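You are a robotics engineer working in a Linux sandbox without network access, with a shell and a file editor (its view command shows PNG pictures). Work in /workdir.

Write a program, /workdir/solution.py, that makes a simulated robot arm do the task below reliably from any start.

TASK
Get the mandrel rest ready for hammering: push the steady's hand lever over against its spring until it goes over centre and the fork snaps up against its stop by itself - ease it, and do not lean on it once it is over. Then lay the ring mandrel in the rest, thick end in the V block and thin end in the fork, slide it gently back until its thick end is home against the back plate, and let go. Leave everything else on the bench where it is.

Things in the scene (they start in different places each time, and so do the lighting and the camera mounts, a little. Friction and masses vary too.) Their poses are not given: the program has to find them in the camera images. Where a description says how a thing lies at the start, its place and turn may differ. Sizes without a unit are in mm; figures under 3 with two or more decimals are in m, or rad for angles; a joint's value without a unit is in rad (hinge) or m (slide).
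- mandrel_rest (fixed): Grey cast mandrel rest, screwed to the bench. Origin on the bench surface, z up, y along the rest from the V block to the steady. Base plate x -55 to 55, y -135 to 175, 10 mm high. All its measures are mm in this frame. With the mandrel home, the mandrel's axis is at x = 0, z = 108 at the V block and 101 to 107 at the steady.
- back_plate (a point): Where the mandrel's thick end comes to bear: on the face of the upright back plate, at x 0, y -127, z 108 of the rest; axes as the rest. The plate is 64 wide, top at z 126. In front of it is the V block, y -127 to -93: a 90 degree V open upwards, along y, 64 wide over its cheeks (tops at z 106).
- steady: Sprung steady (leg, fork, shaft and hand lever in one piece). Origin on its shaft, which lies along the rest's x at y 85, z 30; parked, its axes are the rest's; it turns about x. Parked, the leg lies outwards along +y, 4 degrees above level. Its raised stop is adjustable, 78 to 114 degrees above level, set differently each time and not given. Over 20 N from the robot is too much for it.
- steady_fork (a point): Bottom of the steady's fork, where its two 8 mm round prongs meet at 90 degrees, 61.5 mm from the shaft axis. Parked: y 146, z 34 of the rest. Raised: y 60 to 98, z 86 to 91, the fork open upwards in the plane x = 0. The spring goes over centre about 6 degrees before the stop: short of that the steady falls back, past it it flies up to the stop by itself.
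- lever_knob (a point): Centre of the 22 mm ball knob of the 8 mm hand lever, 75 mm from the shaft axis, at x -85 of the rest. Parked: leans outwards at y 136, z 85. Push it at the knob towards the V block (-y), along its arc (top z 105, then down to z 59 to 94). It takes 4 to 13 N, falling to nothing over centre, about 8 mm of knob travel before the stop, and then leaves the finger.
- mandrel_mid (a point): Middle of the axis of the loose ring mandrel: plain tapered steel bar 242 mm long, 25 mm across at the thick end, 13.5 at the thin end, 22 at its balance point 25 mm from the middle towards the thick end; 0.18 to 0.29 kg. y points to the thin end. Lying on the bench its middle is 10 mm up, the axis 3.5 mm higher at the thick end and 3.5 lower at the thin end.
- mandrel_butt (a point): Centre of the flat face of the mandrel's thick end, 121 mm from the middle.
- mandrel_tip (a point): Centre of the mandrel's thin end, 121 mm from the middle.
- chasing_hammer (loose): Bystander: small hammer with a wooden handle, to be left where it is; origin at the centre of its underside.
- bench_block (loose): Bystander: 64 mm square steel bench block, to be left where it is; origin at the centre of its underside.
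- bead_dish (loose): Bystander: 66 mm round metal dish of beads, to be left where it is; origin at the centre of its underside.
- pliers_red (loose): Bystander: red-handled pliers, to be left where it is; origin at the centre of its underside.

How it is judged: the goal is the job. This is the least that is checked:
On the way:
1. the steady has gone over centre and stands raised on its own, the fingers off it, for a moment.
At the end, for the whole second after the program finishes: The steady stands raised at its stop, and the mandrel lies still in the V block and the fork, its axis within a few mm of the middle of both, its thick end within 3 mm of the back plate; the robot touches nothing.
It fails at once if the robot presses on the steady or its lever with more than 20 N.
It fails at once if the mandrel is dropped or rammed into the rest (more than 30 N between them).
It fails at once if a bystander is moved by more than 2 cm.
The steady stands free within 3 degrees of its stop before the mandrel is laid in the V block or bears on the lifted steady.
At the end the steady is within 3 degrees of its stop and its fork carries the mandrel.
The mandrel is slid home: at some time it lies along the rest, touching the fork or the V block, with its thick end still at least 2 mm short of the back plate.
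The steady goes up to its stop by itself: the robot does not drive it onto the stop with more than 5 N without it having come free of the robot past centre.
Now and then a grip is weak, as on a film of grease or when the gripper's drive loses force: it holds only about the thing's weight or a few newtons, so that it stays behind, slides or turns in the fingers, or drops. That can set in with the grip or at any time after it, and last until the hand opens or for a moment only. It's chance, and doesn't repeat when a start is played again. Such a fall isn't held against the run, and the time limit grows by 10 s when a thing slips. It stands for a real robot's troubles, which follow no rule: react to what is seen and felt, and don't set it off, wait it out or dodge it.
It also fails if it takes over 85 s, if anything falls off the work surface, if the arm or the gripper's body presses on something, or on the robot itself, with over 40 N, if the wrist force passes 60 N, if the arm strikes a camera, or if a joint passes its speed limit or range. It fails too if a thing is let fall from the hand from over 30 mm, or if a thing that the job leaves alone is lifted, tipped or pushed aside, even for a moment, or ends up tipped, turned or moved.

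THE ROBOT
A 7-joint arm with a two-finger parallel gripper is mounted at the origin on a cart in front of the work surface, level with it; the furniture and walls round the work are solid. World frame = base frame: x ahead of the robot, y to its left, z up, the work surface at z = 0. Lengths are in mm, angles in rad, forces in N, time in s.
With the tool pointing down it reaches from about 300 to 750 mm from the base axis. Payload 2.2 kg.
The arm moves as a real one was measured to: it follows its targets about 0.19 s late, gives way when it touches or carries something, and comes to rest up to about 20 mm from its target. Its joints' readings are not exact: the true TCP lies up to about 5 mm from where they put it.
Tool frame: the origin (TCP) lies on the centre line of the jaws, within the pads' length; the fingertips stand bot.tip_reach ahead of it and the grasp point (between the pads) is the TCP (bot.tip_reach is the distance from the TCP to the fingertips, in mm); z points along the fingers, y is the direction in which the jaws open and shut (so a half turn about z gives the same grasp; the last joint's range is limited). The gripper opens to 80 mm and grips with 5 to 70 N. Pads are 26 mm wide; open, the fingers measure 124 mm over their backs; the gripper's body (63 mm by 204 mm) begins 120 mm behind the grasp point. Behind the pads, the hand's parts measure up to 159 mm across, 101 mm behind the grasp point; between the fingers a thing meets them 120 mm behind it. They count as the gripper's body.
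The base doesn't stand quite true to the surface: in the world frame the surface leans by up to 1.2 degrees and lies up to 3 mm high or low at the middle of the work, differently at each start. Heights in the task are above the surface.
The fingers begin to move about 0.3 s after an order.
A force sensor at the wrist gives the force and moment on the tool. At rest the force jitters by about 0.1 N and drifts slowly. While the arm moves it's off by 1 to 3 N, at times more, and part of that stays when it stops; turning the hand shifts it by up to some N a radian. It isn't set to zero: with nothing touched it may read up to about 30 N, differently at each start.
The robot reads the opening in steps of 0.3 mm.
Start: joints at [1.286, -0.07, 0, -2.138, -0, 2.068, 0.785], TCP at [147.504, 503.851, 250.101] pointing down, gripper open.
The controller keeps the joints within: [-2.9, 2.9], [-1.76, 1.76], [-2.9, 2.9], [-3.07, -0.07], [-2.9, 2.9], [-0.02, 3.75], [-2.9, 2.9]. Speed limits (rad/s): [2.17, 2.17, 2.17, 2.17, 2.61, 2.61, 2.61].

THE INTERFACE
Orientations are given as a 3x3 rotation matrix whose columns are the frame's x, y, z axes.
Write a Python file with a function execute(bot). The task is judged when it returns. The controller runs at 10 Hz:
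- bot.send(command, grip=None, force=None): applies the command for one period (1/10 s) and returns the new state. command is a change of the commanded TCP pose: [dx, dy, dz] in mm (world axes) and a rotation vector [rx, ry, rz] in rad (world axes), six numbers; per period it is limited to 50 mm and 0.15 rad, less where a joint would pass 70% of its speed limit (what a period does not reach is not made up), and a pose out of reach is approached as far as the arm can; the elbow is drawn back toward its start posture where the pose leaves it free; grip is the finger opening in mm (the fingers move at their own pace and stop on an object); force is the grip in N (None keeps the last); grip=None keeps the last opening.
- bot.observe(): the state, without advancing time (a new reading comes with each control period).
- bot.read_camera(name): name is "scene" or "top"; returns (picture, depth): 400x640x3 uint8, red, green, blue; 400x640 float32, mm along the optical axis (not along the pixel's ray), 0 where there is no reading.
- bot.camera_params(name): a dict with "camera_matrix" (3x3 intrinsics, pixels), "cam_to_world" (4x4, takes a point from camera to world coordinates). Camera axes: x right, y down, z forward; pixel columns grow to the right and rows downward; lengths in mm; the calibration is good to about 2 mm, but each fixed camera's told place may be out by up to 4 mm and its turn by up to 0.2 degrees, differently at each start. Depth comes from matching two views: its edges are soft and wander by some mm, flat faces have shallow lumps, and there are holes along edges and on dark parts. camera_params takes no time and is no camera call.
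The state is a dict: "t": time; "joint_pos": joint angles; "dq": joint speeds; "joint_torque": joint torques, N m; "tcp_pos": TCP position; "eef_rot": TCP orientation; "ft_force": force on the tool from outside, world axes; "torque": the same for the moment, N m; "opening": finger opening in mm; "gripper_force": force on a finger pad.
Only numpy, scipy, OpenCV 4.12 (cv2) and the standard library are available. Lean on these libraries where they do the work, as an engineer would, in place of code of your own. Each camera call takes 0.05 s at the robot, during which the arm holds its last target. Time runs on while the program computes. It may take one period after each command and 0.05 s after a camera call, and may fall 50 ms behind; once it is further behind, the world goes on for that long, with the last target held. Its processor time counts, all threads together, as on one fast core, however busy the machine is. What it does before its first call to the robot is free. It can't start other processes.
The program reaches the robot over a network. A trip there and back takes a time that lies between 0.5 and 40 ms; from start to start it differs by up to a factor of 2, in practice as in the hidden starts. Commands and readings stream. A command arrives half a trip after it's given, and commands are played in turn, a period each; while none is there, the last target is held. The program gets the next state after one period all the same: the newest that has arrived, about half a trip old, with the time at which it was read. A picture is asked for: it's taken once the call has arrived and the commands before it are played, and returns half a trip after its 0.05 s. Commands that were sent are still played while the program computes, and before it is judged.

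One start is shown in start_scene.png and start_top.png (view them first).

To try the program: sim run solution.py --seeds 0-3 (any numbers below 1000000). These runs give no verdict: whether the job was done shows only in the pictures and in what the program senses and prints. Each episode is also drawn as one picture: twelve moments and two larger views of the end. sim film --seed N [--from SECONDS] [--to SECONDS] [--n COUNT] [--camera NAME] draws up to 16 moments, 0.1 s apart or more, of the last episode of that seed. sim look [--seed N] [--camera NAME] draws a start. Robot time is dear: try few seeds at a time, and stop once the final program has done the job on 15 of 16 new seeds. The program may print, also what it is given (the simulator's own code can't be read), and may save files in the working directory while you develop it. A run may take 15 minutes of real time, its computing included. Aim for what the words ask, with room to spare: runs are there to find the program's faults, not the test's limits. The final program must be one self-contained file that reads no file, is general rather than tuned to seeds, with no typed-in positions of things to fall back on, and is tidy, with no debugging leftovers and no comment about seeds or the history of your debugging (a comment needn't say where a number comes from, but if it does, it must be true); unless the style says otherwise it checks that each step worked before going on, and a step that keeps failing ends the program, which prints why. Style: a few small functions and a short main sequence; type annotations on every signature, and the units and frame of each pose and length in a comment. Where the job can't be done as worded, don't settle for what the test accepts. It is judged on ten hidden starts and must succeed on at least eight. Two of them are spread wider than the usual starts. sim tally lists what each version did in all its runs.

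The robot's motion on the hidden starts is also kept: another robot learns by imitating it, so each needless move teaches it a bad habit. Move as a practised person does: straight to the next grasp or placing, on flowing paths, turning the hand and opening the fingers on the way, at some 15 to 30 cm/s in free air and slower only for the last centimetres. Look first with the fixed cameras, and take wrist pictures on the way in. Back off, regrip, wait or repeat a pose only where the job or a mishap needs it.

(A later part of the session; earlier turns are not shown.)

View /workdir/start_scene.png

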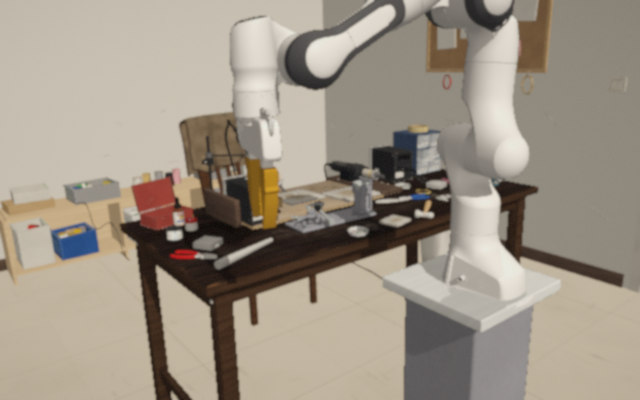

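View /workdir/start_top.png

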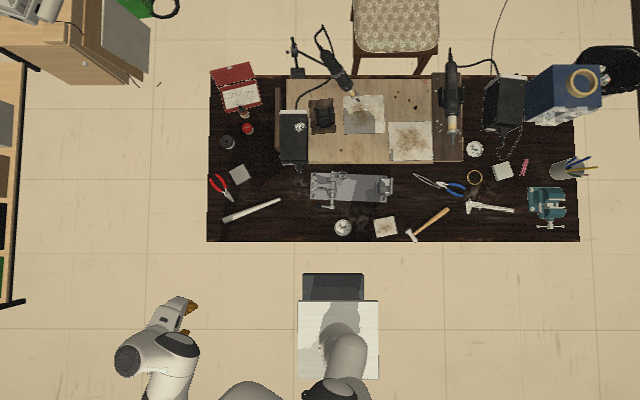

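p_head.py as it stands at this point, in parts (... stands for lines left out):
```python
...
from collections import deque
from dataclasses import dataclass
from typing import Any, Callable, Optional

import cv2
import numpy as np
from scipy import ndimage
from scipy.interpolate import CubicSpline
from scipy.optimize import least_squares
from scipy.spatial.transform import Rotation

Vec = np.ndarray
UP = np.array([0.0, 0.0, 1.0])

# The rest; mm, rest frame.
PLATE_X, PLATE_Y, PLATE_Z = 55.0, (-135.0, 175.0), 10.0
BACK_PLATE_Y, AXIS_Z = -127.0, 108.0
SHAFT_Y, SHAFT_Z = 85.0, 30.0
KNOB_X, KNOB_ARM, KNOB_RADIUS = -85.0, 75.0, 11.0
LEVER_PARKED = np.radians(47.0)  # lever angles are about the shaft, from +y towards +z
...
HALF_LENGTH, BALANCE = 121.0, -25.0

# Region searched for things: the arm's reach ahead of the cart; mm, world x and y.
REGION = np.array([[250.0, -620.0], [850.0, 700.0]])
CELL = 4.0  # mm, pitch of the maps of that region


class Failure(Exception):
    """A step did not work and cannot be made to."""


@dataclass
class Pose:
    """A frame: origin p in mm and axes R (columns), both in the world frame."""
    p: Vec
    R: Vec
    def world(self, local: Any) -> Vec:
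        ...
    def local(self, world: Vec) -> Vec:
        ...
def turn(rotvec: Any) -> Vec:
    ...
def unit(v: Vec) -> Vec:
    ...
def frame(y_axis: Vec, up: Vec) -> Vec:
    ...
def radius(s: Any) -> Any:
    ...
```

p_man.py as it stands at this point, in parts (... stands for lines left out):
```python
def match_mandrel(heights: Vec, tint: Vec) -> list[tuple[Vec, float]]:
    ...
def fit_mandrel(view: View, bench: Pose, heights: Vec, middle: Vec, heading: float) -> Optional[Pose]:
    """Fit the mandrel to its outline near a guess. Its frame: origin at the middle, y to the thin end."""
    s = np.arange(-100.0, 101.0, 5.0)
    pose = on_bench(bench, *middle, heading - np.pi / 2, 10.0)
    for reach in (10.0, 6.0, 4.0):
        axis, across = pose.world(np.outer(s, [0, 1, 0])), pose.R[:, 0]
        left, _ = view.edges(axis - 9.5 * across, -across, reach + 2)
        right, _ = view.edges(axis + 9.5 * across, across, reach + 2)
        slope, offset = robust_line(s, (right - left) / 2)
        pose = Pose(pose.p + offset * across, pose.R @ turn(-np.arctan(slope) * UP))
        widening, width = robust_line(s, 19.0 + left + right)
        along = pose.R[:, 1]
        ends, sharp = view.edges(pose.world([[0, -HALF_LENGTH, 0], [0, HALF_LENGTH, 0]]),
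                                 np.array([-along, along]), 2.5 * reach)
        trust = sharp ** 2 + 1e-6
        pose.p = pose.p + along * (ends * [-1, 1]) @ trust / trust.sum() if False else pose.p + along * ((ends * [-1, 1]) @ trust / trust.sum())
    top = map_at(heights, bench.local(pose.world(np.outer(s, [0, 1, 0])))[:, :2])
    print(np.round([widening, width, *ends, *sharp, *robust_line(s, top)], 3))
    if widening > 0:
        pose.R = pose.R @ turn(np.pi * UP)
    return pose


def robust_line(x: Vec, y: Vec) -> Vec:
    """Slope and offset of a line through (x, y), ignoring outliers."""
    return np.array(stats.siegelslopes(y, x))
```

```bash
cd /workdir; python3 - <<'E'
s=open('p_head.py').read()
s=s.replace('''

class Failure''','''
# The robot.
PERIOD = 0.1  # s
SPEED, ACCELERATION, TURN_SPEED = 280.0, 600.0, 1.25  # mm/s, mm/s^2, rad/s
TRIM_LIMIT = np.array([45.0, 45.0, 45.0, 0.1, 0.1, 0.1])  # mm and rad
GIVE = 0.4  # mm the command yields per period to each N of unwanted force
GRIP_FORCE = 50.0  # N
PAD_HALF_WIDTH = 13.0  # mm


class Failure''',1).replace("from scipy.interpolate import CubicSpline\n","").replace("from scipy.spatial.transform import Rotation\n","from scipy.spatial.transform import Rotation\nfrom scipy.stats import siegelslopes\n")
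open('p_head.py','w').write(s)
s=open('p_man.py').read()
s=s.replace("stats.siegelslopes","siegelslopes").replace("pose.p + along * (ends * [-1, 1]) @ trust / trust.sum() if False else ","")
open('p_man.py','w').write(s)
E
cat > e3_main.py <<'E'

def finger_path(tip_reach: float) -> tuple[Vec, Vec]:
    lever = np.arange(np.radians(25), np.radians(165), 0.005)
    past_edge = lever - np.radians(108)
    contact = np.maximum(past_edge, 0)
    y = SHAFT_Y + KNOB_ARM * np.cos(lever) + KNOB_RADIUS * np.cos(contact) + PAD_HALF_WIDTH
    z = SHAFT_Z + KNOB_ARM * np.sin(lever) + KNOB_RADIUS * (np.sin(contact) + np.minimum(past_edge, 0)) + tip_reach
    path = np.column_stack([np.full(len(y), KNOB_X), y, z])
    return lever, path

def push_lever(arm, rest):
    lever, path = finger_path(arm.bot.tip_reach)
    first = np.searchsorted(lever, LEVER_PARKED)
    path = np.vstack([path[first] + np.outer(np.arange(16, 0, -0.4), [0, 1, 0]), path[first:]])
    lever = np.append(np.full(40, LEVER_PARKED), lever[first:])
    path = rest.world(path)
    way = np.append(0, np.cumsum(np.linalg.norm(np.diff(path, axis=0), axis=1)))
    R = hand_axes(rest.R, 1)
    arm.opening = 6.0
    arm.glide([path[0] + rest.R @ [0, 45, 10]], Pose(path[0], R), end_speed=30, turning=(0, 0.7))
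    arm.tare()
    aimed, peak, low = 0.0, 0.0, 99
    for _ in range(150):
        i = np.linalg.norm(path - arm.tcp.p, axis=1).argmin()
        slope = np.clip(np.pi / 2 - lever[i], np.radians(-40), np.radians(15))
        along = rest.R @ [0, -np.cos(slope), np.sin(slope)]
        push = -arm.force @ along
        peak = max(peak, push)
        print('%.1f aim%.1f s%.1f a%.1f push%.2f'%(arm.state['t'],aimed,way[i],np.degrees(lever[i]),push),(arm.force@rest.R).round(1),((arm.tcp.p-path[i])@rest.R).round(1),(arm.trim[:3]@rest.R).round(1),np.degrees(arm.lag()[3:]).round(1))
        if lever[i] > np.radians(100) and push < 0.5*peak: low = min(low, push)
        if push > low + 1.5 or aimed > way[-1] or np.linalg.norm(arm.force) > 17: break
        speed = 30 if peak < 2 else np.clip(55 * push / peak, 12, 45)
        aimed = min(aimed + speed * PERIOD, way[i] + 14)
        gain = np.full(6, 0.25)
        if push > 1.5:
            lag = arm.lag()[:3]
            arm.trim[:3] += 0.2 * (lag @ along) * along + GIVE * (arm.force + push * along)
            gain[:3] = 0.1
        arm.step(Pose(np.array([np.interp(aimed, way, a) for a in path.T]), R), gain)

def execute(bot):
    v=View(bot,'top');b=find_bench(v);L=b.local(v.points);H=plan_map(L,L[:,2]);rest=find_rest(v,b,H)
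    c=v.colours.astype(np.float32); T=plan_map(L,1-c.min(1)/(c.max(1)+1))
    m=fit_mandrel(v,b,H,*match_mandrel(H,T)[0])
    arm=Arm(bot)
    push_lever(arm,rest)
    grasp=m.world([0,BALANCE,23]);up=b.R[:,2]
    opts=[]
    for side in (1,-1):
        g=Pose(grasp,hand_axes(m.R,side));pl=Pose(rest.world([0,-20,120]),hand_axes(rest.R,side))
        q=[arm.state['joint_pos'][6],arm.wrist_angle(g),arm.wrist_angle(pl)]
        opts.append((np.abs(np.diff(q)).sum()+10*(np.abs(q).max()>2.7),side));print(q)
    side=min(opts)[1]
    arm.opening=48
    arm.trim[:3]=0
    a=rest.local(arm.tcp.p)
    arm.glide([rest.world([a[0],a[1]+25,165]),grasp+85*up],Pose(grasp,hand_axes(m.R,side)),end_speed=30,turning=(0.15,0.8))
    arm.tare()
    for i in range(15):
        if arm.force@up>2.5:break
        arm.step(Pose(arm.aim.p-2.5*up,arm.aim.R),np.array([.3,.3,0,.25,.25,.25]))
    print('touch',b.local(arm.tcp.p)[2],m.local(arm.tcp.p),arm.force)
    arm.opening=0
    hold=Pose(arm.aim.p+up*((arm.tcp.p-arm.aim.p)@up+2),arm.aim.R)
    arm.step(hold,0);View(bot,'top')
    for i in range(7):arm.step(hold,.1)
    lie=Pose(m.p,m.R@turn([-0.029,0,0]))
    tz=b.local(arm.tcp.p)[2]
    hover=rest.world([0,-18,145+tz-11])
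    arm.glide([hold.p+140*up,hover+15*up],Pose(hover,hand_axes(rest.R,side)),turning=(0.15,0.95))
    View(bot,'top');View(bot,'scene');arm.settle();View(bot,'top');View(bot,'scene')
    arm.tare()
    for i in range(30):
        if arm.force@up>1.5:break
        arm.step(Pose(arm.aim.p-(5 if i<4 else 2.5)*up,arm.aim.R),np.array([.25,.25,0,.25,.25,.25]))
    for i in range(45):
        f=arm.force@rest.R
        if f[1]>8:break
        d=np.array([GIVE*f[0],-1.5*(i>7),GIVE*(f[2]-4)])
        arm.step(Pose(arm.aim.p+rest.R@d,arm.aim.R),np.array([0,0,0,.1,.1,.1]))
    arm.opening=48
    for i in range(6):arm.step(Pose(arm.aim.p+rest.R@[0,1.5,0],arm.aim.R),0)
    arm.glide([],Pose(arm.aim.p+70*up,arm.aim.R))
    import pickle;pickle.dump((rest.p,rest.R,m.p,m.R),open('/workdir/data/q%d.pkl'%round(bot.camera_params('top')['cam_to_world'][0,3]*100),'wb'))
E
cat p_head.py p_see.py p_man.py p_arm.py e3_main.py rec.py > e3.py; sim run e3.py --seeds 1-3
```

```text
seed 1: ran (25.18 s, 0.09 s of it while the program computed)
  peaks (forces smoothed over 0.04 s; joint_speed as a share of its limit): {'wrist_N': 9.11, 'joint_speed': 0.44}
  printed:
    [-0.056 18.389  1.5    1.5   12.834 12.545 -0.074 20.071]
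    2.6 aim0.0 s0.0 a47.0 push-0.00 [0.  0.1 0.4] [-9.  11.1  3.5] [ 2.4 -1.2  0. ] [-0.2 -0.1 -0.2]
    2.8 aim3.0 s0.0 a47.0 push-0.37 [-0.2 -0.3  0.3] [-7.8  3.3  1.9] [ 4.7 -1.1 -0.2] [-0.2 -0.1 -0.2]
    2.9 aim6.0 s1.6 a47.0 push-0.21 [-0.1 -0.2  0.1] [-6.  -0.2  1.2] [ 6.6 -0.8 -0.5] [-0.2 -0.1 -0.1]
    3.0 aim9.0 s4.8 a47.0 push0.13 [-0.8  0.2  0.2] [-3.9  0.1  1.1] [ 8.1 -0.4 -0.8] [-0.1 -0.  -0.1]
    3.0 aim12.0 s6.8 a47.0 push0.07 [-0.2  0.1 -0. ] [-1.8  0.1  0.9] [ 9.1  0.  -1. ] [-0.1  0.  -0.1]
    3.1 aim15.0 s8.8 a47.0 push0.48 [0.1 0.6 0.2] [-0.2  0.   0.6] [ 9.6  0.2 -1.3] [ 0.   0.  -0.1]
    3.2 aim18.0 s11.2 a47.0 push0.66 [ 0.2  0.6 -0.4] [ 0.9 -0.1  0.1] [ 9.6  0.1 -1.4] [ 0.1  0.  -0.1]
    3.4 aim21.0 s14.0 a47.0 push0.20 [-0.7  0.2 -0.1] [ 1.6 -0.1 -0.1] [ 9.4 -0.  -1.4] [ 0.2  0.  -0.1]
    3.5 aim24.0 s16.8 a47.6 push0.40 [-0.2  0.5  0.4] [ 2.4 -0.3 -0.2] [ 9.  -0.2 -1.4] [ 0.2  0.1 -0. ]
    3.5 aim27.0 s19.3 a49.4 push0.69 [ 0.1  0.6 -0.3] [ 3.3 -1.3 -1.2] [ 8.4 -0.4 -1.1] [0.2 0.2 0. ]
    3.6 aim30.0 s21.8 a51.1 push0.41 [-0.3  0.3 -0.3] [ 4.2 -2.1 -2.2] [ 7.6 -0.3 -0.5] [0.2 0.3 0. ]
    3.8 aim33.0 s23.0 a51.9 push3.29 [-0.9  3.2 -0.6] [ 4.6 -2.6 -2.6] [ 6.5 -0.2  0.4] [0.2 0.4 0. ]
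    3.9 aim37.0 s23.0 a51.9 push3.67 [-1.   3.5 -1.1] [ 4.7 -2.6 -2.5] [ 5.7 -0.5  1.1] [ 0.2  0.4 -0.1]
    4.0 aim37.0 s23.8 a52.5 push4.74 [-0.6  4.4 -1.9] [ 4.4 -2.6 -2.7] [ 4.8 -1.6  2. ] [ 0.2  0.4 -0.1]
    4.0 aim37.8 s25.5 a53.6 push4.82 [-0.1  4.6 -1.6] [ 4.4 -2.5 -2.6] [ 4.2 -3.4  3. ] [ 0.1  0.3 -0.2]
    4.2 aim39.5 s27.9 a55.4 push4.59 [ 0.2  4.4 -1.3] [ 4.3 -2.3 -2.7] [ 3.7 -5.8  4.3] [ 0.   0.3 -0.2]
    4.2 aim41.9 s30.8 a57.4 push4.78 [ 0.   4.6 -1.3] [ 4.3 -2.2 -2.6] [ 3.3 -7.6  5.5] [-0.1  0.3 -0.2]
    4.3 aim44.8 s34.9 a60.2 push5.18 [ 0.1  5.1 -0.9] [ 4.2 -1.9 -2.6] [ 2.9 -8.9  6.4] [-0.1  0.2 -0.1]
    4.5 aim48.9 s39.3 a63.4 push4.92 [ 0.2  4.9 -0.8] [ 4.2 -1.6 -2.4] [ 2.5 -9.7  7.2] [-0.2  0.2 -0.1]
    4.5 aim53.3 s44.1 a66.8 push5.24 [ 1.1  5.2 -0.9] [ 4.2 -1.2 -2.2] [  2.2 -10.    7.9] [-0.3  0.1 -0.1]
    4.7 aim57.8 s48.9 a70.3 push4.72 [ 0.9  4.6 -1.2] [ 4.1 -1.  -1.9] [ 2.2 -9.9  8.3] [-0.3  0.1  0. ]
    4.8 aim62.3 s53.6 a73.7 push5.23 [ 1.   5.1 -1.2] [ 4.1 -0.7 -1.5] [ 2.1 -9.7  8.5] [-0.3  0.1  0.1]
    4.8 aim66.8 s58.0 a76.9 push5.14 [ 1.1  5.  -1.2] [ 4.1 -0.6 -1.2] [ 2.1 -9.5  8.7] [-0.3  0.   0.1]
    5.0 aim71.3 s61.9 a79.7 push5.20 [ 0.5  5.  -1.7] [ 4.2 -0.5 -0.9] [ 2.1 -9.3  8.8] [-0.3 -0.   0.1]
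    5.0 aim75.8 s65.7 a82.6 push5.87 [ 0.3  5.8 -1.2] [ 4.1 -0.2 -0.7] [ 1.9 -9.4  8.6] [-0.3 -0.1  0.1]
    5.2 aim79.7 s69.6 a85.4 push5.90 [ 0.7  5.9 -0.4] [ 4.2  0.  -0.4] [ 1.6 -9.7  8.5] [-0.3 -0.1  0.1]
    5.2 aim83.6 s73.4 a88.3 push6.52 [ 0.6  6.5 -1. ] [ 4.1  0.1 -0.1] [  1.5 -10.2   8.7] [-0.3 -0.1  0. ]
    5.3 aim87.4 s77.2 a91.2 push5.79 [ 0.3  5.8 -0.2] [4.1 0.1 0.2] [  1.3 -11.    8.4] [-0.3 -0.   0. ]
    5.5 aim91.2 s81.0 a94.0 push6.22 [0.5 6.2 0.1] [ 4.1 -0.1  0.6] [  1.  -11.7   8.3] [-0.3  0.   0. ]
    5.5 aim95.0 s85.1 a97.2 push6.25 [1.2 6.3 0.2] [ 4.1 -0.1  1. ] [  0.8 -12.5   8.1] [-0.2  0.1  0. ]
    5.7 aim99.1 s89.5 a100.6 push5.97 [ 2.2  6.4 -1.7] [3.9 0.1 1.6] [  0.9 -13.1   7.7] [-0.2  0.2 -0. ]
    5.8 aim103.5 s93.2 a103.5 push5.82 [ 4.1  6.8 -3.5] [ 3.7 -0.3  2.2] [  1.4 -13.5   6.3] [-0.2  0.2 -0.1]
    5.8 aim107.2 s96.8 a106.4 push5.17 [ 4.6  6.6 -4.1] [ 3.4 -0.5  2.8] [  2.6 -13.6   4. ] [-0.2  0.3 -0.2]
    6.0 aim110.8 s100.5 a109.2 push6.04 [ 2.9  6.9 -1.5] [ 3.6 -0.7  2.9] [  4.1 -13.6   1.3] [-0.1  0.2 -0.2]
    6.0 aim114.5 s104.4 a112.4 push6.26 [2.  6.1 1.7] [ 3.8 -0.7  2.9] [  4.9 -13.9  -0.6] [-0.   0.1 -0.2]
    6.2 aim118.4 s108.8 a115.8 push6.64 [1.4 6.3 2.3] [ 3.8 -0.8  3.1] [  5.4 -14.6  -1.5] [ 0.1  0.  -0.1]
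    6.2 aim122.8 s113.1 a119.3 push6.83 [1.5 6.2 2.9] [ 3.8 -1.3  3.4] [  5.5 -15.1  -2.3] [ 0.1 -0.1 -0.1]
    6.3 aim127.1 s117.8 a123.0 push5.63 [1.6 5.3 2.2] [ 3.8 -1.8  3.7] [  5.7 -15.3  -3.1] [ 0.1 -0.2  0. ]
    6.5 aim131.6 s122.9 a127.0 push5.27 [2.  4.8 2.4] [ 3.9 -2.1  3.9] [  6.  -15.1  -3.9] [ 0.2 -0.4  0.1]
    6.5 aim135.9 s128.3 a131.3 push5.50 [1.8 4.8 2.9] [ 3.9 -2.6  3.8] [  6.4 -14.8  -4.7] [ 0.2 -0.4  0.1]
    6.7 aim140.3 s134.1 a135.9 push3.97 [1.6 3.2 2.4] [ 4.  -2.9  3.8] [  6.7 -14.1  -5.2] [ 0.3 -0.4  0.1]
    6.8 aim143.5 s139.9 a140.5 push3.05 [1.7 2.4 1.8] [ 3.9 -3.2  3.7] [  7.  -13.2  -5.2] [ 0.3 -0.3  0.1]
    6.8 aim145.9 s145.3 a144.7 push1.95 [1.6 2.2 0.5] [ 3.8 -3.4  3.4] [  7.3 -11.9  -4.8] [ 0.4 -0.3  0.2]
    7.0 aim147.5 s149.7 a148.2 push1.41 [0.7 1.4 0.5] [ 3.3 -3.4  2.9] [  7.5 -10.1  -4.4] [ 0.4 -0.4  0.2]
    7.0 aim148.7 s153.3 a151.1 push-0.24 [ 0.2  0.  -0.4] [ 1.8 -3.   2.5] [ 6.7 -8.2 -4. ] [ 0.5 -0.6  0.2]
    7.2 aim149.9 s155.5 a152.8 push0.30 [-0.3  0.4 -0. ] [ 0.6 -2.9  2.2] [ 6.3 -6.3 -3.2] [ 0.5 -0.8  0.2]
    7.2 aim151.1 s155.8 a153.1 push-0.03 [-0.5  0.1 -0.1] [ 0.6 -2.8  1.9] [ 6.1 -4.3 -2.3] [ 0.4 -0.8  0.2]
    7.3 aim152.3 s155.5 a152.8 push0.13 [-0.6  0.   0.2] [ 1.5 -2.3  1.7] [ 6.  -2.5 -1.3] [ 0.3 -0.7  0.1]
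    7.5 aim153.5 s154.7 a152.2 push0.42 [-0.3  0.3  0.3] [ 2.6 -1.7  1.3] [ 5.6 -1.1 -0.7] [ 0.2 -0.5  0.1]
    7.5 aim154.7 s154.0 a151.6 push0.25 [-0.4  0.1  0.2] [ 3.6 -1.3  0.9] [ 5.  -0.1 -0.3] [ 0.1 -0.4  0. ]
    7.7 aim155.9 s154.0 a151.6 push0.12 [-0.1 -0.   0.2] [ 4.  -0.9  0.6] [ 4.   0.5 -0.2] [ 0.1 -0.2 -0. ]
    7.8 aim157.1 s154.7 a152.2 push0.25 [-0.2 -0.1  0.6] [ 3.6 -0.4  0.3] [ 3.   0.8 -0.2] [ 0.  -0.1 -0. ]
    7.8 aim158.3 s155.8 a153.1 push0.50 [-0.3  0.5  0.1] [2.7 0.  0.1] [ 2.1  0.9 -0.3] [-0.  -0.1 -0. ]
    8.0 aim159.5 s156.9 a153.9 push0.26 [0.1 0.  0.4] [ 1.7  0.2 -0.2] [ 1.5  0.9 -0.3] [-0. -0. -0.]
    8.1 aim160.7 s158.0 a154.8 push0.42 [-0.3  0.5  0.1] [ 0.6  0.2 -0.2] [ 1.   0.8 -0.3] [-0.1  0.  -0. ]
    8.2 aim161.9 s159.1 a155.6 push0.42 [-0.   0.2  0.4] [-0.2  0.2 -0.1] [ 0.9  0.7 -0.3] [-0.1  0.1 -0. ]
    8.2 aim163.1 s159.8 a156.2 push0.49 [-0.4  0.5  0.2] [-0.9  0.  -0.1] [ 0.9  0.5 -0.4] [-0.1  0.1 -0. ]
    8.3 aim164.3 s160.5 a156.8 push0.45 [-0.4  0.3  0.4] [-1.3 -0.1  0.1] [ 1.2  0.4 -0.6] [-0.1  0.1 -0. ]
    8.4 aim165.5 s161.2 a157.4 push0.69 [-0.2  0.6  0.4] [-1.4 -0.2  0.2] [ 1.5  0.3 -0.9] [-0.1  0.1 -0. ]
    8.6 aim166.7 s162.0 a157.9 push1.67 [-0.5  1.   1.4] [-1.2 -0.1  0.1] [ 1.8  0.1 -1.3] [-0.1  0.2 -0. ]
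    [np.float64(-1.1249118957134394), np.float64(2.1786457701243354), np.float64(-1.168354322559451)]
    [np.float64(-1.1249118957134394), np.float64(-0.9629468834654573), np.float64(1.973238331030342)]
    touch 27.45608821920938 [ -1.2192363  -25.25444357  17.45608822] [-3.18023762 -1.28622844  5.43294348]
    key 49658
seed 2: ran (30.47 s, 0.11 s of it while the program computed)
  peaks (forces smoothed over 0.04 s; joint_speed as a share of its limit): {'wrist_N': 9.02, 'joint_speed': 0.44}
  printed:
    [ 0.054 18.077  2.5    1.    11.212 15.351  0.058 20.034]
    2.9 aim0.0 s0.0 a47.0 push-0.23 [-0.3 -0.2  0.1] [0.7 7.1 1.7] [ 3.6  4.  -0.1] [ 0.7 -0.2  0.1]
    3.0 aim3.0 s0.0 a47.0 push-0.58 [ 0.1 -0.5  0.5] [2.9 2.6 1.2] [3.4 5.  0.1] [ 0.6 -0.2  0.1]
    3.1 aim6.0 s0.0 a47.0 push-0.29 [-0.2 -0.2  0.4] [4.1 0.3 0.6] [2.6 5.4 0. ] [ 0.5 -0.2  0.1]
    3.2 aim9.0 s1.2 a47.0 push0.04 [0.1 0.2 0.6] [ 4.4  0.1 -0.4] [ 1.6  5.3 -0.2] [ 0.3 -0.2  0. ]
    3.3 aim12.0 s2.8 a47.0 push-0.17 [-0.2 -0.   0.5] [ 4.4  0.1 -1.9] [ 0.5  4.8 -0.1] [ 0.2 -0.2 -0. ]
    3.4 aim15.0 s5.2 a47.0 push-0.04 [-0.   0.1  0.5] [ 4.2  0.1 -3.7] [-0.6  4.   0.4] [ 0.1 -0.2 -0. ]
    3.5 aim18.0 s8.0 a47.0 push-0.04 [-0.4  0.1  0.4] [ 4.  -0.2 -5.4] [-1.6  3.   1.3] [ 0.  -0.2  0. ]
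    3.6 aim21.0 s11.6 a47.0 push0.30 [-0.1  0.3  0.1] [ 3.5  0.1 -5.9] [-2.6  2.1  2.7] [-0.1 -0.3  0.1]
    3.7 aim24.0 s14.4 a47.0 push-0.56 [-0.1 -0.5  0.2] [ 2.9  0.2 -4.4] [-3.5  1.2  4.1] [-0.3 -0.3  0.2]
    3.8 aim27.0 s16.0 a47.1 push0.20 [-0.5  0.3  0.2] [ 2.5 -0.2 -1.2] [-4.2  0.4  5.6] [-0.6 -0.1  0.3]
    3.9 aim30.0 s19.3 a49.4 push0.55 [-0.1  0.6 -0. ] [2.2 0.4 0.3] [-4.9 -0.4  6.8] [-0.9  0.1  0.4]
    4.0 aim33.0 s22.2 a51.4 push2.07 [ 0.2  1.8 -1.1] [1.3 1.6 1.8] [-5.4 -1.3  7.6] [-1.1  0.3  0.4]
    4.1 aim36.2 s24.7 a53.1 push3.02 [ 1.   2.6 -1.9] [0.6 2.9 2.9] [-5.5 -2.9  7.8] [-1.2  0.5  0.2]
    4.2 aim38.7 s26.7 a54.5 push3.92 [-0.6  3.6 -1.6] [0.5 3.5 3.7] [-5.1 -5.   7.7] [-1.1  0.7 -0. ]
    4.3 aim40.7 s28.8 a55.9 push4.55 [ 0.   4.4 -1. ] [0.6 3.7 4.3] [-5.4 -7.5  7.9] [-1.1  0.8 -0.2]
    4.4 aim42.8 s31.6 a57.9 push3.62 [-1.   3.9  0.7] [1.1 3.9 4.5] [ -5.4 -10.2   8.5] [-0.9  1.  -0.3]
    4.5 aim45.6 s36.1 a61.1 push2.57 [-0.8  3.2  1.9] [2.3 3.2 4.7] [ -6.  -12.8   9.6] [-0.7  1.1 -0.4]
    4.6 aim48.7 s43.7 a66.5 push0.67 [0.3 0.8 0.5] [2.9 1.7 3.3] [ -6.5 -14.4  10.7] [-0.3  0.9 -0.3]
    4.7 aim49.9 s52.9 a73.1 push-0.38 [ 0.1 -0.1  0.9] [2.9 0.3 0.7] [ -7.2 -14.7   9.8] [0.2 0.6 0. ]
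    4.8 aim51.1 s59.1 a77.7 push-0.45 [ 0.3 -0.4  0.4] [ 2.5 -0.3 -0.6] [ -8.  -13.1   8.8] [0.4 0.3 0.3]
    4.9 aim52.3 s61.1 a79.1 push-0.48 [ 0.1 -0.4  0.5] [ 1.7 -0.5 -0.9] [ -8.6 -10.7   7.9] [0.4 0.1 0.4]
    5.0 aim53.5 s60.3 a78.6 push-0.45 [-0.3 -0.4  0.3] [ 0.5 -0.4 -1. ] [-9. -8.  7.] [ 0.3 -0.1  0.3]
    5.1 aim54.7 s58.4 a77.1 push-0.20 [-0.2 -0.2  0.1] [-0.6 -0.2 -0.8] [-9.1 -5.8  6.4] [ 0.3 -0.1  0.1]
    5.2 aim55.9 s56.4 a75.7 push-0.21 [-0.2 -0.2  0.2] [-1.5 -0.1 -0.3] [-9.  -4.4  6. ] [ 0.2 -0.2 -0.1]
    5.3 aim57.1 s55.2 a74.8 push-0.15 [-0.1 -0.1  0.3] [-1.9 -0.1  0.1] [-8.6 -3.7  5.8] [ 0.2 -0.2 -0.2]
    5.4 aim58.3 s55.2 a74.8 push0.06 [-0.4  0.1  0.3] [-2.   0.1 -0. ] [-8.1 -3.5  5.8] [ 0.1 -0.2 -0.2]
    5.5 aim59.5 s55.6 a75.1 push-0.15 [-0.3 -0.1  0.4] [-1.8 -0.2 -0.2] [-7.6 -3.7  5.8] [ 0.1 -0.2 -0.1]
    5.6 aim60.7 s56.8 a76.0 push0.10 [-0.4  0.2  0.5] [-1.4 -0.3 -0.7] [-7.2 -4.   6. ] [ 0.1 -0.2  0. ]
    5.7 aim61.9 s58.4 a77.1 push-0.11 [-0.  -0.1  0.1] [-0.8 -0.2 -1. ] [-6.8 -4.3  6.3] [ 0.  -0.2  0.1]
    5.8 aim63.1 s59.5 a78.0 push-0.48 [-0.1 -0.3  0.7] [-0.1 -0.5 -0.8] [-6.6 -4.5  6.7] [-0.  -0.2  0.2]
    5.9 aim64.3 s61.1 a79.1 push-0.58 [-0.2 -0.5  0.4] [ 0.7 -0.3 -0.6] [-6.6 -4.7  7. ] [-0.1 -0.1  0.2]
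    6.0 aim65.5 s62.6 a80.3 push0.12 [-0.4  0.2  0.4] [ 1.3  0.1 -0.2] [-6.8 -4.8  7.2] [-0.1 -0.   0.2]
    6.1 aim66.7 s63.8 a81.1 push0.02 [-0.4  0.1  0.5] [1.5 0.1 0.1] [-7.1 -5.   7.3] [-0.2  0.   0.2]
    6.2 aim67.9 s65.0 a82.0 push0.00 [-0.1  0.1  0.4] [1.4 0.1 0.3] [-7.4 -5.1  7.3] [-0.2  0.1  0.1]
    6.3 aim69.1 s66.1 a82.9 push-0.44 [ 0.2 -0.4  0.3] [1.1 0.  0.4] [-7.8 -5.3  7.2] [-0.2  0.1  0.1]
    6.4 aim70.3 s67.7 a84.0 push0.17 [-0.1  0.2  0.2] [0.8 0.3 0.3] [-8.1 -5.4  7.2] [-0.1  0.1  0. ]
    6.5 aim71.5 s68.8 a84.9 push0.17 [-0.3  0.2  0.3] [0.5 0.1 0.3] [-8.3 -5.6  7.1] [-0.1  0.1  0. ]
    6.6 aim72.7 s70.0 a85.7 push0.04 [-0.1  0.1  0.2] [ 0.2 -0.   0.2] [-8.4 -5.7  7.1] [-0.1  0.1 -0. ]
    6.7 aim73.9 s71.5 a86.9 push-0.10 [-0.4 -0.1  0.1] [0.  0.2 0.1] [-8.4 -5.8  7. ] [-0.1  0.1 -0. ]
    6.8 aim75.1 s72.6 a87.7 push0.25 [0.4 0.3 0.1] [-0.   0.1  0. ] [-8.4 -5.8  7. ] [-0.   0.1 -0. ]
    6.9 aim76.3 s73.8 a88.6 push0.16 [0.1 0.2 0.6] [-0.1 -0.1 -0. ] [-8.4 -5.8  7. ] [-0.   0.1 -0. ]
    7.0 aim77.5 s74.9 a89.5 push0.07 [-0.1  0.1  0.4] [-0.1 -0.2 -0. ] [-8.4 -5.9  7. ] [-0.  0. -0.]
    7.1 aim78.7 s76.4 a90.6 push-0.01 [-0.2 -0.   0.3] [-0.1  0.1 -0.1] [-8.4 -5.9  7. ] [-0.  0. -0.]
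    7.2 aim79.9 s77.6 a91.5 push0.15 [-0.1  0.1  0.4] [-0.1 -0.  -0.1] [-8.3 -5.8  7.1] [-0.  0. -0.]
    7.3 aim81.1 s78.7 a92.3 push-0.02 [-0.4 -0.   0.7] [-0.  -0.1 -0. ] [-8.3 -5.8  7.1] [-0. -0. -0.]
    7.4 aim82.3 s79.8 a93.2 push0.39 [-0.4  0.4  0.3] [ 0.  -0.1  0. ] [-8.3 -5.8  7.1] [-0. -0. -0.]
    7.5 aim83.5 s81.3 a94.3 push0.16 [-0.2  0.1  0.3] [0.1 0.2 0. ] [-8.3 -5.8  7.1] [-0. -0.  0.]
    7.6 aim84.7 s82.5 a95.2 push0.11 [-0.3  0.1  0.5] [0.  0.1 0. ] [-8.3 -5.8  7.1] [-0. -0.  0.]
    7.7 aim85.9 s83.6 a96.0 push0.11 [-0.   0.1  0.2] [0. 0. 0.] [-8.3 -5.8  7.1] [-0. -0.  0.]
    7.8 aim87.1 s84.7 a96.9 push0.15 [-0.4  0.1  0.2] [-0.  -0.1  0. ] [-8.3 -5.8  7.1] [-0. -0.  0.]
    7.9 aim88.3 s85.8 a97.8 push0.05 [-0.4  0.   0.3] [-0.1 -0.2  0. ] [-8.3 -5.8  7.1] [-0. -0.  0.]
    8.0 aim89.5 s87.3 a98.9 push-0.08 [-0.1 -0.2  0.5] [-0.2  0.1  0.1] [-8.3 -5.8  7. ] [-0.  -0.1 -0. ]
    8.1 aim90.7 s88.4 a99.8 push0.52 [-0.3  0.4  0.7] [-0.2 -0.   0.1] [-8.3 -5.8  7. ] [-0.  -0.1 -0. ]
    8.2 aim91.9 s89.5 a100.6 push-0.09 [-0.  -0.2  0.4] [-0.3 -0.1  0.1] [-8.2 -5.7  7. ] [-0.  -0.1 -0. ]
    8.3 aim93.1 s91.0 a101.8 push0.12 [-0.4  0.1  0.2] [-0.4  0.1  0.1] [-8.1 -5.7  7. ] [-0.  -0.1 -0. ]
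    8.4 aim94.3 s92.1 a102.6 push0.18 [-0.2  0.1  0.4] [-0.5 -0.   0.2] [-8.  -5.7  7. ] [-0.  -0.1 -0. ]
    8.5 aim95.5 s93.2 a103.5 push-0.01 [ 0.4 -0.1  0.3] [-0.6 -0.1  0.2] [-7.9 -5.6  6.9] [-0.  -0.1 -0. ]
    8.6 aim96.7 s94.6 a104.6 push-0.09 [-0.  -0.1  0.1] [-0.7  0.1  0.2] [-7.8 -5.6  6.9] [ 0.  -0.2 -0. ]
    8.7 aim97.9 s95.7 a105.5 push0.18 [0.  0.1 0.5] [-0.8 -0.   0.3] [-7.6 -5.5  6.8] [ 0.  -0.2 -0. ]
    8.8 aim99.1 s96.8 a106.4 push-0.08 [-0.1 -0.1  0.1] [-0.8 -0.2  0.3] [-7.4 -5.5  6.8] [ 0.  -0.2 -0. ]
    8.9 aim100.3 s98.3 a107.5 push0.31 [0.  0.1 0.6] [-1.   0.1  0.3] [-7.2 -5.4  6.7] [ 0.  -0.3 -0. ]
    9.0 aim101.5 s99.4 a108.4 push0.14 [-0.1  0.1  0.1] [-1.1 -0.1  0.3] [-7.  -5.3  6.6] [ 0.  -0.3 -0. ]
    9.1 aim102.7 s100.5 a109.2 push0.10 [-0.1 -0.   0.3] [-1.2 -0.2  0.4] [-6.7 -5.2  6.5] [ 0.  -0.3 -0. ]
    9.2 aim103.9 s101.9 a110.4 push-0.30 [ 0.  -0.4  0.1] [-1.3 -0.   0.4] [-6.4 -5.2  6.5] [ 0.  -0.4  0. ]
    9.3 aim105.1 s103.0 a111.2 push-0.01 [ 0.  -0.1  0.1] [-1.4 -0.2  0.5] [-6.1 -5.1  6.4] [ 0.  -0.4  0. ]
    9.4 aim106.3 s104.4 a112.4 push0.43 [-0.2  0.3  0.5] [-1.6  0.   0.6] [-5.7 -4.9  6.3] [ 0.  -0.4 -0. ]
    9.5 aim107.5 s105.5 a113.2 push0.22 [-0.   0.1  0.4] [-1.7 -0.1  0.6] [-5.3 -4.8  6.2] [ 0.  -0.5 -0. ]
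    9.6 aim108.7 s106.6 a114.1 push0.09 [-0.1 -0.1  0.5] [-1.9 -0.3  0.6] [-4.9 -4.7  6. ] [ 0.  -0.5 -0. ]
    9.7 aim109.9 s108.1 a115.2 push0.46 [-0.   0.3  0.6] [-2.1 -0.1  0.7] [-4.4 -4.6  5.9] [ 0.  -0.6 -0. ]
    9.8 aim111.1 s109.1 a116.1 push0.20 [-0.1  0.1  0.3] [-2.2 -0.2  0.8] [-3.9 -4.4  5.8] [ 0.  -0.6 -0. ]
    9.9 aim112.3 s110.2 a117.0 push0.24 [-0.2  0.2  0.2] [-1.9 -0.3  0.7] [-3.3 -4.3  5.6] [ 0.  -0.5  0. ]
    10.0 aim113.5 s111.3 a117.8 push0.02 [-0.2 -0.2  0.5] [-1.4 -0.3  0.6] [-2.9 -4.1  5.4] [ 0.  -0.4  0. ]
    10.1 aim114.7 s112.4 a118.7 push0.23 [-0.2 -0.   0.6] [-1.  -0.2  0.5] [-2.5 -4.   5.3] [ 0.  -0.3  0. ]
    10.2 aim115.9 s113.5 a119.5 push0.10 [-0.  -0.   0.3] [-0.7 -0.3  0.4] [-2.3 -3.9  5.2] [-0.  -0.1  0. ]
    10.3 aim117.1 s114.9 a120.7 push-0.08 [-0.  -0.2  0.2] [-0.4  0.   0.4] [-2.1 -3.9  5.1] [-0. -0.  0.]
    10.4 aim118.3 s116.0 a121.5 push0.07 [-0.2 -0.1  0.4] [-0.3 -0.   0.3] [-2.  -3.9  5. ] [-0.  0. -0.]
    10.5 aim119.5 s117.1 a122.4 push0.10 [-0.3 -0.   0.2] [-0.2 -0.1  0.3] [-1.9 -3.8  4.9] [-0.   0.1 -0. ]
    10.6 aim120.7 s118.2 a123.3 push0.08 [-0.2 -0.   0.2] [-0.2 -0.2  0.3] [-1.9 -3.8  4.9] [-0.   0.1 -0. ]
    10.7 aim121.9 s119.3 a124.1 push0.40 [0.1 0.3 0.2] [-0.3 -0.3  0.3] [-1.8 -3.8  4.8] [-0.   0.1 -0. ]
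    10.8 aim123.1 s120.4 a125.0 push0.24 [0.1 0.  0.4] [-0.3 -0.4  0.4] [-1.7 -3.8  4.7] [-0.   0.1 -0. ]
    10.9 aim124.3 s121.8 a126.1 push0.06 [-0.2 -0.1  0.3] [-0.4 -0.2  0.7] [-1.7 -3.8  4.5] [-0.   0.1 -0. ]
    11.0 aim125.5 s122.9 a127.0 push0.22 [-0.1  0.1  0.3] [-0.5 -0.3  0.8] [-1.5 -3.8  4.3] [-0.   0.1  0. ]
    11.1 aim126.7 s124.0 a127.8 push0.19 [-0.2 -0.1  0.5] [-0.6 -0.4  0.9] [-1.4 -3.7  4.1] [-0.   0.1  0. ]
    11.2 aim127.9 s125.1 a128.7 push0.47 [-0.2  0.2  0.5] [-0.7 -0.5  1. ] [-1.3 -3.7  3.9] [-0.   0.1  0. ]
    11.3 aim129.1 s126.1 a129.6 push0.42 [-0.1  0.1  0.5] [-0.9 -0.6  1.1] [-1.1 -3.7  3.6] [-0.   0.1  0. ]
    11.4 aim130.3 s127.2 a130.4 push0.12 [-0.2 -0.2  0.4] [-1.  -0.7  1.2] [-0.9 -3.6  3.2] [-0.   0.1  0. ]
    11.5 aim131.5 s128.3 a131.3 push0.20 [-0.2 -0.1  0.4] [-1.1 -0.9  1.3] [-0.6 -3.6  2.8] [-0.   0.1  0. ]
    11.6 aim132.7 s129.4 a132.1 push0.09 [-0.2 -0.   0.2] [-1.2 -1.   1.4] [-0.3 -3.6  2.4] [-0.   0.1 -0. ]
    11.7 aim133.9 s130.5 a133.0 push0.13 [-0.   0.   0.2] [-1.4 -1.1  1.5] [-0.  -3.5  1.9] [-0.   0.1  0. ]
    11.8 aim135.1 s131.6 a133.9 push0.56 [0.  0.2 0.7] [-1.5 -1.2  1.6] [ 0.3 -3.5  1.4] [-0.   0.1  0. ]
    11.9 aim136.3 s132.7 a134.7 push0.35 [0.2 0.  0.5] [-1.6 -1.3  1.8] [ 0.7 -3.4  0.8] [-0.   0.1  0. ]
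    12.0 aim137.5 s133.7 a135.6 push0.65 [-0.   0.2  0.8] [-1.7 -1.4  1.9] [ 1.1 -3.3  0.2] [-0.   0.1 -0. ]
    12.1 aim138.7 s134.8 a136.4 push0.24 [0.2 0.  0.3] [-1.6 -1.4  1.7] [ 1.5 -3.3 -0.5] [-0.   0.1 -0. ]
    12.2 aim139.9 s136.3 a137.6 push0.32 [-0.   0.4  0. ] [-1.4 -1.2  1.3] [ 1.9 -3.2 -1.2] [-0.   0.1 -0. ]
    12.3 aim141.1 s138.1 a139.0 push0.13 [ 0.1 -0.2  0.5] [-1.1 -0.7  0.9] [ 2.2 -3.1 -1.7] [ 0.   0.1 -0. ]
    12.4 aim142.3 s139.9 a140.5 push0.49 [-0.2  0.3  0.4] [-0.9 -0.3  0.5] [ 2.5 -3.1 -2. ] [ 0.   0.1 -0. ]
    12.5 aim143.5 s141.3 a141.6 push0.04 [-0.2 -0.3  0.4] [-0.7 -0.1 -0.1] [ 2.7 -3.  -2.2] [ 0.  0. -0.]
    12.6 aim144.7 s143.1 a143.0 push0.10 [-0.  -0.   0.2] [-0.5  0.3 -0.1] [ 2.9 -2.9 -2.1] [ 0.1 -0.  -0. ]
    12.7 aim145.9 s144.2 a143.9 push0.14 [-0.2 -0.2  0.5] [-0.3  0.2 -0.4] [ 3.  -2.9 -1.9] [ 0.1 -0.  -0. ]
    12.8 aim147.1 s145.3 a144.7 push0.42 [-0.1  0.1  0.6] [-0.   0.2 -0.4] [ 3.1 -2.8 -1.7] [ 0.1 -0.  -0. ]
    12.9 aim148.3 s146.4 a145.6 push0.64 [-0.4  0.2  0.7] [ 0.3  0.2 -0.2] [ 3.1 -2.8 -1.5] [ 0.1 -0.  -0. ]
    13.0 aim149.5 s147.5 a146.5 push0.28 [-0.1 -0.   0.5] [0.5 0.1 0. ] [ 3.  -2.7 -1.4] [ 0.1 -0.  -0. ]
    13.1 aim150.7 s148.2 a147.0 push0.22 [0.1 0.1 0.2] [ 0.8 -0.2 -0. ] [ 2.9 -2.7 -1.3] [ 0.1 -0.  -0. ]
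    13.2 aim151.9 s149.3 a147.9 push0.39 [-0.1 -0.   0.7] [ 0.9 -0.3  0.1] [ 2.7 -2.6 -1.3] [ 0.1 -0.  -0. ]
    13.3 aim153.1 s150.7 a149.0 push0.60 [-0.3  0.4  0.5] [ 0.9 -0.1  0.3] [ 2.5 -2.6 -1.4] [ 0.1  0.  -0. ]
    13.4 aim154.3 s151.8 a149.9 push0.25 [-0.1  0.   0.4] [ 0.7 -0.2  0.2] [ 2.3 -2.6 -1.5] [ 0.1  0.  -0. ]
    13.5 aim155.5 s153.3 a151.1 push0.29 [-0.2 -0.   0.5] [ 0.5 -0.1  0.3] [ 2.1 -2.5 -1.5] [ 0.1 -0.  -0. ]
    13.6 aim156.7 s154.4 a151.9 push0.34 [-0.4  0.2  0.3] [ 0.3 -0.3  0.1] [ 2.  -2.5 -1.6] [ 0.1 -0.  -0. ]
    13.7 aim157.9 s155.8 a153.1 push0.31 [0.2 0.1 0.4] [ 0.2 -0.2  0.3] [ 1.9 -2.4 -1.6] [ 0.1 -0.  -0. ]
    13.8 aim159.1 s156.9 a153.9 push0.13 [0.1 0.1 0.1] [ 0.  -0.3  0.1] [ 1.8 -2.3 -1.6] [ 0.1 -0.  -0. ]
    13.9 aim160.3 s158.0 a154.8 push0.05 [ 0.1 -0.1  0.2] [-0.1 -0.4  0. ] [ 1.8 -2.2 -1.6] [ 0.1  0.  -0.1]
    14.0 aim161.5 s159.4 a155.9 push0.45 [-0.2  0.2  0.5] [-0.1 -0.2  0.3] [ 1.8 -2.1 -1.6] [ 0.1  0.  -0.1]
    14.1 aim162.7 s160.5 a156.8 push0.28 [0.  0.  0.4] [-0.1 -0.3  0.2] [ 1.9 -2.  -1.6] [ 0.1  0.  -0.1]
    14.2 aim163.9 s161.6 a157.6 push0.46 [0.4 0.1 0.6] [-0.1 -0.4  0.1] [ 1.9 -1.9 -1.6] [ 0.1  0.  -0.1]
    14.3 aim165.1 s163.0 a158.8 push0.33 [-0.2  0.2  0.2] [-0.  -0.3  0.3] [ 1.9 -1.8 -1.6] [ 0.1  0.  -0.1]
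    14.4 aim166.3 s164.1 a159.6 push0.23 [ 0.1 -0.   0.4] [ 0.  -0.4  0.2] [ 1.9 -1.7 -1.6] [ 0.1  0.  -0.1]
    14.5 aim167.5 s165.2 a160.5 push0.27 [-0.2  0.   0.4] [ 0.  -0.4  0.1] [ 1.9 -1.6 -1.6] [ 0.1  0.  -0.1]
    14.6 aim168.7 s166.7 a161.7 push0.62 [-0.3  0.3  0.6] [ 0.1 -0.3  0.3] [ 1.9 -1.5 -1.6] [ 0.1  0.  -0.1]
    14.7 aim169.9 s167.8 a162.5 push0.73 [0.1 0.4 0.7] [ 0.1 -0.4  0.2] [ 1.9 -1.3 -1.6] [ 0.1 -0.  -0.1]
    14.8 aim171.1 s168.8 a163.4 push0.38 [-0.2  0.2  0.3] [ 0.1 -0.5  0.1] [ 1.9 -1.2 -1.6] [ 0.1 -0.  -0.1]
    [np.float64(-0.6449857027085094), np.float64(-2.8191477932228013), np.float64(-0.755905390643151)]
    [np.float64(-0.6449857027085094), np.float64(0.32244486036699227), np.float64(2.3856872629466412)]
    touch 17.035556793103524 [ -1.12824147 -26.70384944   7.03555679] [-0.95646535  0.53591685  3.95352538]
    key 45290
seed 3: ran (24.97 s, 0.1 s of it while the program computed)
  peaks (forces smoothed over 0.04 s; joint_speed as a share of its limit): {'wrist_N': 8.64, 'joint_speed': 0.44}
  printed:
    [-0.05  18.25   1.5    1.5   11.415 11.262 -0.087 20.069]
    3.1 aim0.0 s0.0 a47.0 push-0.29 [-0.7 -0.3 -0.2] [-6.1  7.3  2.5] [ 4.7 -0.1 -0.7] [ 0.3 -0.2 -0.1]
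    3.2 aim3.0 s0.0 a47.0 push0.15 [-0.8  0.1 -0.2] [-5.3  0.8  0.9] [ 6.2  0.9 -0.7] [ 0.3 -0.2 -0.1]
    3.3 aim6.0 s2.4 a47.0 push0.02 [-0.4  0.   0.1] [-4.1  0.   0.3] [ 7.6  1.7 -0.7] [ 0.2 -0.2 -0.1]
    3.4 aim9.0 s4.0 a47.0 push0.15 [-0.5  0.1 -0.1] [-2.6  0.1  0.3] [ 8.6  2.3 -0.8] [ 0.1 -0.1 -0.1]
    3.5 aim12.0 s5.2 a47.0 push0.50 [-0.7  0.6  0.1] [-1.2 -0.   0.4] [ 9.3  2.5 -0.8] [ 0.1 -0.1 -0.1]
    3.6 aim15.0 s7.2 a47.0 push0.74 [-0.7  0.8  0.3] [-0.1 -0.   0.4] [ 9.6  2.3 -0.9] [ 0.  -0.  -0.1]
    3.7 aim18.0 s10.0 a47.0 push0.35 [-0.5  0.4  0.1] [0.6 0.  0.2] [ 9.6  1.9 -1. ] [ 0.  -0.  -0.1]
    3.8 aim21.0 s13.2 a47.0 push0.94 [-0.5  1.   0.2] [1.1 0.2 0.2] [ 9.4  1.4 -1.1] [-0. -0. -0.]
    3.9 aim24.0 s13.6 a47.0 push2.82 [-1.9  3.1  0.7] [1.2 0.  0.2] [ 9.2  0.9 -1.2] [-0.1 -0.  -0. ]
    4.0 aim27.6 s14.0 a47.0 push3.37 [-1.9  3.6  0.5] [1.6 0.2 0.2] [ 8.3 -0.1 -0.2] [-0.2  0.  -0. ]
    4.1 aim28.0 s14.0 a47.0 push4.57 [-2.7  5.1  1.2] [ 1.6 -0.2  0.2] [ 7.4 -1.7  1. ] [-0.3  0.  -0. ]
    4.2 aim28.0 s14.4 a47.0 push5.29 [-3.1  5.6  0.5] [1.8 0.  0.4] [ 6.1 -3.9  2.9] [-0.3  0.   0. ]
    4.3 aim28.4 s14.8 a47.0 push5.85 [-3.1  6.  -0.2] [2.  0.1 0.8] [ 4.7 -6.9  5. ] [-0.4  0.1  0.1]
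    4.4 aim28.8 s16.8 a47.6 push5.56 [-3.1  5.8  0. ] [2. 1. 1.] [ 3.3 -9.9  6.9] [-0.5  0.1  0.1]
    4.5 aim30.8 s19.3 a49.4 push5.86 [-3.1  6.1  0.2] [1.9 0.9 1. ] [  1.9 -12.7   8.7] [-0.7  0.1  0.2]
    4.6 aim33.3 s23.4 a52.2 push6.37 [-2.5  6.6 -0.1] [1.8 1.  0.7] [  0.4 -14.9  10.4] [-0.8  0.2  0.3]
    4.7 aim37.4 s28.3 a55.7 push6.01 [-1.9  6.2 -0. ] [1.7 0.7 0.9] [ -0.7 -16.3  11.6] [-0.7  0.3  0.3]
    4.8 aim41.9 s34.5 a60.0 push6.08 [-1.6  6.1 -0.7] [1.6 0.7 0.8] [ -1.7 -17.   12.4] [-0.6  0.4  0.2]
    4.9 aim46.4 s40.5 a64.2 push5.90 [-0.7  5.7 -1.4] [1.5 0.5 0.8] [ -2.5 -16.7  12.6] [-0.4  0.5  0.2]
    5.0 aim50.9 s46.1 a68.3 push5.59 [-0.2  5.3 -1.8] [1.4 0.4 0.8] [ -2.9 -16.   12.2] [-0.3  0.6  0.1]
    5.1 aim55.4 s50.9 a71.7 push5.38 [ 1.   5.  -1.9] [1.2 0.5 0.7] [ -3.1 -15.   11.6] [-0.2  0.6  0.1]
    5.2 aim59.9 s54.0 a74.0 push5.62 [ 1.2  5.2 -2.3] [1.1 0.3 0.6] [ -2.8 -13.9  10.9] [-0.1  0.7  0. ]
    5.3 aim64.4 s56.4 a75.7 push5.76 [ 1.5  5.4 -2.2] [1.1 0.1 0.6] [ -2.4 -13.2  10.2] [-0.1  0.7 -0. ]
    5.4 aim68.9 s59.1 a77.7 push6.08 [ 1.4  5.8 -2. ] [1.1 0.2 0.5] [ -1.9 -13.    9.7] [-0.1  0.6 -0.1]
    5.5 aim73.1 s62.2 a80.0 push6.23 [ 1.3  6.  -2.1] [1.1 0.2 0.5] [ -1.5 -13.4   9.5] [-0.1  0.5 -0.1]
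    5.6 aim76.2 s66.1 a82.9 push6.11 [ 1.8  5.8 -2.9] [1.2 0.2 0.5] [ -1.1 -14.1   9.1] [-0.1  0.3 -0.1]
    5.7 aim80.1 s70.3 a86.0 push6.11 [ 1.4  5.9 -2.8] [1.2 0.3 0.5] [ -0.5 -15.1   8.4] [-0.1  0.2 -0.1]
    5.8 aim84.3 s74.2 a88.9 push6.21 [ 1.8  6.2 -2.9] [1.2 0.  0.7] [ -0.  -16.1   7.5] [-0.1  0.2 -0.1]
    5.9 aim88.2 s78.3 a92.0 push6.03 [ 1.6  6.2 -3.5] [ 1.2 -0.   0.7] [  0.6 -16.7   6.3] [-0.1  0.2 -0.1]
    6.0 aim92.3 s82.8 a95.5 push5.97 [ 2.1  6.3 -3.3] [1.1 0.2 0.8] [  1.1 -17.2   4.8] [-0.1  0.2 -0.1]
    6.1 aim96.8 s86.9 a98.6 push6.11 [ 1.1  6.5 -1.9] [1.2 0.  0.6] [  1.8 -17.6   3.1] [-0.1  0.2 -0.1]
    6.2 aim100.9 s91.4 a102.1 push5.95 [ 0.7  6.3 -0.8] [1.4 0.1 0.3] [  2.2 -17.8   1.9] [-0.1  0.2 -0.1]
    6.3 aim105.4 s95.7 a105.5 push6.80 [ 0.4  7.1 -0.1] [ 1.5 -0.2  0.1] [  2.3 -17.9   1. ] [-0.   0.1 -0.1]
    6.4 aim109.7 s100.8 a109.5 push6.33 [ 0.6  6.8 -0.2] [1.5 0.1 0.1] [  2.4 -18.    0.1] [ 0.   0.1 -0. ]
    6.5 aim114.2 s105.5 a113.2 push5.61 [1.1 6.  0.2] [ 1.5 -0.2  0.1] [  2.5 -17.7  -0.8] [ 0.1 -0.  -0. ]
    6.6 aim118.7 s110.6 a117.2 push5.50 [1.  6.  0.4] [ 1.5 -0.1  0.1] [  2.7 -17.3  -1.6] [ 0.2 -0.1 -0. ]
    6.7 aim123.2 s115.7 a121.3 push5.20 [1.3 6.  0.1] [ 1.4 -0.1  0.1] [  2.9 -16.6  -2.3] [ 0.2 -0.3 -0. ]
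    6.8 aim127.4 s120.7 a125.3 push4.52 [2.1 5.4 0.2] [1.2 0.  0.2] [  3.3 -15.6  -3.2] [ 0.3 -0.5 -0. ]
    6.9 aim131.1 s125.4 a129.0 push3.63 [ 1.8  4.9 -0.3] [ 1.  -0.   0.2] [  4.  -14.5  -3.9] [ 0.3 -0.7 -0. ]
    7.0 aim134.0 s130.1 a132.7 push3.32 [1.4 4.1 0.3] [ 0.8 -0.1  0.4] [  4.7 -13.1  -4.5] [ 0.4 -0.9 -0. ]
    7.1 aim136.7 s134.5 a136.2 push2.54 [1.2 2.7 0.7] [ 0.6 -0.3  0.4] [  5.1 -11.9  -4.8] [ 0.4 -0.9  0. ]
    7.2 aim138.7 s138.8 a139.6 push1.70 [0.3 1.9 0.4] [ 0.2 -0.5  0.5] [  5.5 -10.8  -4.6] [ 0.5 -0.9  0. ]
    7.3 aim140.1 s142.8 a142.7 push0.83 [-0.3  0.9  0.2] [-0.2 -0.8  1. ] [ 5.6 -9.4 -4. ] [ 0.5 -0.9  0.1]
    7.4 aim141.3 s145.7 a145.0 push0.14 [-0.6  0.3 -0.2] [-0.4 -1.5  1.5] [ 5.7 -8.  -3.2] [ 0.6 -0.9  0.1]
    7.5 aim142.5 s147.5 a146.5 push0.18 [-0.7  0.3 -0.1] [-0.1 -2.   1.9] [ 5.8 -6.4 -2.4] [ 0.6 -0.8  0.1]
    7.6 aim143.7 s147.9 a146.8 push0.06 [-0.3  0.1 -0.1] [ 0.5 -2.4  2.1] [ 5.8 -4.6 -1.6] [ 0.6 -0.6  0.1]
    7.7 aim144.9 s147.5 a146.5 push0.34 [-0.5  0.3  0.2] [ 1.4 -2.5  2. ] [ 5.7 -2.8 -0.9] [ 0.6 -0.4 -0. ]
    7.8 aim146.1 s147.1 a146.2 push0.39 [-0.6  0.4  0.1] [ 2.2 -2.1  1.8] [ 5.3 -1.4 -0.5] [ 0.6 -0.3 -0.1]
    7.9 aim147.3 s146.8 a145.9 push0.30 [-0.5  0.2  0.2] [ 2.9 -1.7  1.6] [ 4.8 -0.2 -0.3] [ 0.5 -0.2 -0.2]
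    8.0 aim148.5 s146.4 a145.6 push0.48 [-0.4  0.4  0.3] [ 3.1 -1.4  1.1] [ 4.   0.5 -0.4] [ 0.3 -0.1 -0.2]
    8.1 aim149.7 s146.8 a145.9 push0.39 [-0.3  0.3  0.3] [ 2.8 -0.9  0.6] [ 3.3  0.9 -0.6] [ 0.2 -0.  -0.2]
    8.2 aim150.9 s147.9 a146.8 push0.14 [-0.5  0.3 -0.1] [ 2.  -0.3  0.5] [ 2.6  1.  -0.9] [ 0.1  0.  -0.1]
    8.3 aim152.1 s148.9 a147.6 push0.58 [-0.8  0.6  0.2] [ 1.  -0.1  0.3] [ 2.1  1.  -1.1] [-0.   0.  -0.1]
    8.4 aim153.3 s150.0 a148.5 push0.40 [-0.3  0.3  0.3] [ 0.2 -0.1  0.1] [ 1.8  0.9 -1.3] [-0.   0.1 -0.1]
    8.5 aim154.5 s151.5 a149.6 push0.45 [-0.6  0.4  0.2] [-0.4  0.1  0.1] [ 1.8  0.8 -1.5] [-0.1  0.1 -0. ]
    8.6 aim155.7 s152.9 a150.8 push0.31 [-0.2  0.5 -0.1] [-0.7  0.1  0.1] [ 1.9  0.7 -1.7] [-0.1  0.  -0. ]
    8.7 aim156.9 s154.0 a151.6 push0.65 [-0.3  0.7  0.2] [-0.9  0.  -0.2] [ 2.   0.6 -1.8] [-0.1  0.   0. ]
    8.8 aim158.1 s155.5 a152.8 push0.95 [-0.5  0.9  0.4] [-0.9  0.3 -0.1] [ 2.3  0.5 -1.8] [-0.1  0.   0. ]
    8.9 aim159.3 s156.2 a153.3 push1.93 [-0.6  1.3  1.5] [-0.8  0.3 -0.4] [ 2.5  0.4 -1.8] [-0.1  0.1  0. ]
    [np.float64(-1.0741795552599407), np.float64(2.108906572848662), np.float64(-1.1330688200635644)]
    [np.float64(-1.0741795552599407), np.float64(-1.032686080741131), np.float64(2.0085238335262297)]
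    touch 19.824993376011275 [ -3.4024453  -25.03840297   9.82499338] [-3.51150133 -1.30347302  8.14775124]
    key 44521
seed 1 drawn, picture: /workdir/pics/film_15_1.png
seed 2 drawn, picture: /workdir/pics/film_15_2.png
seed 3 drawn, picture: /workdir/pics/film_15_3.png
3 run
```

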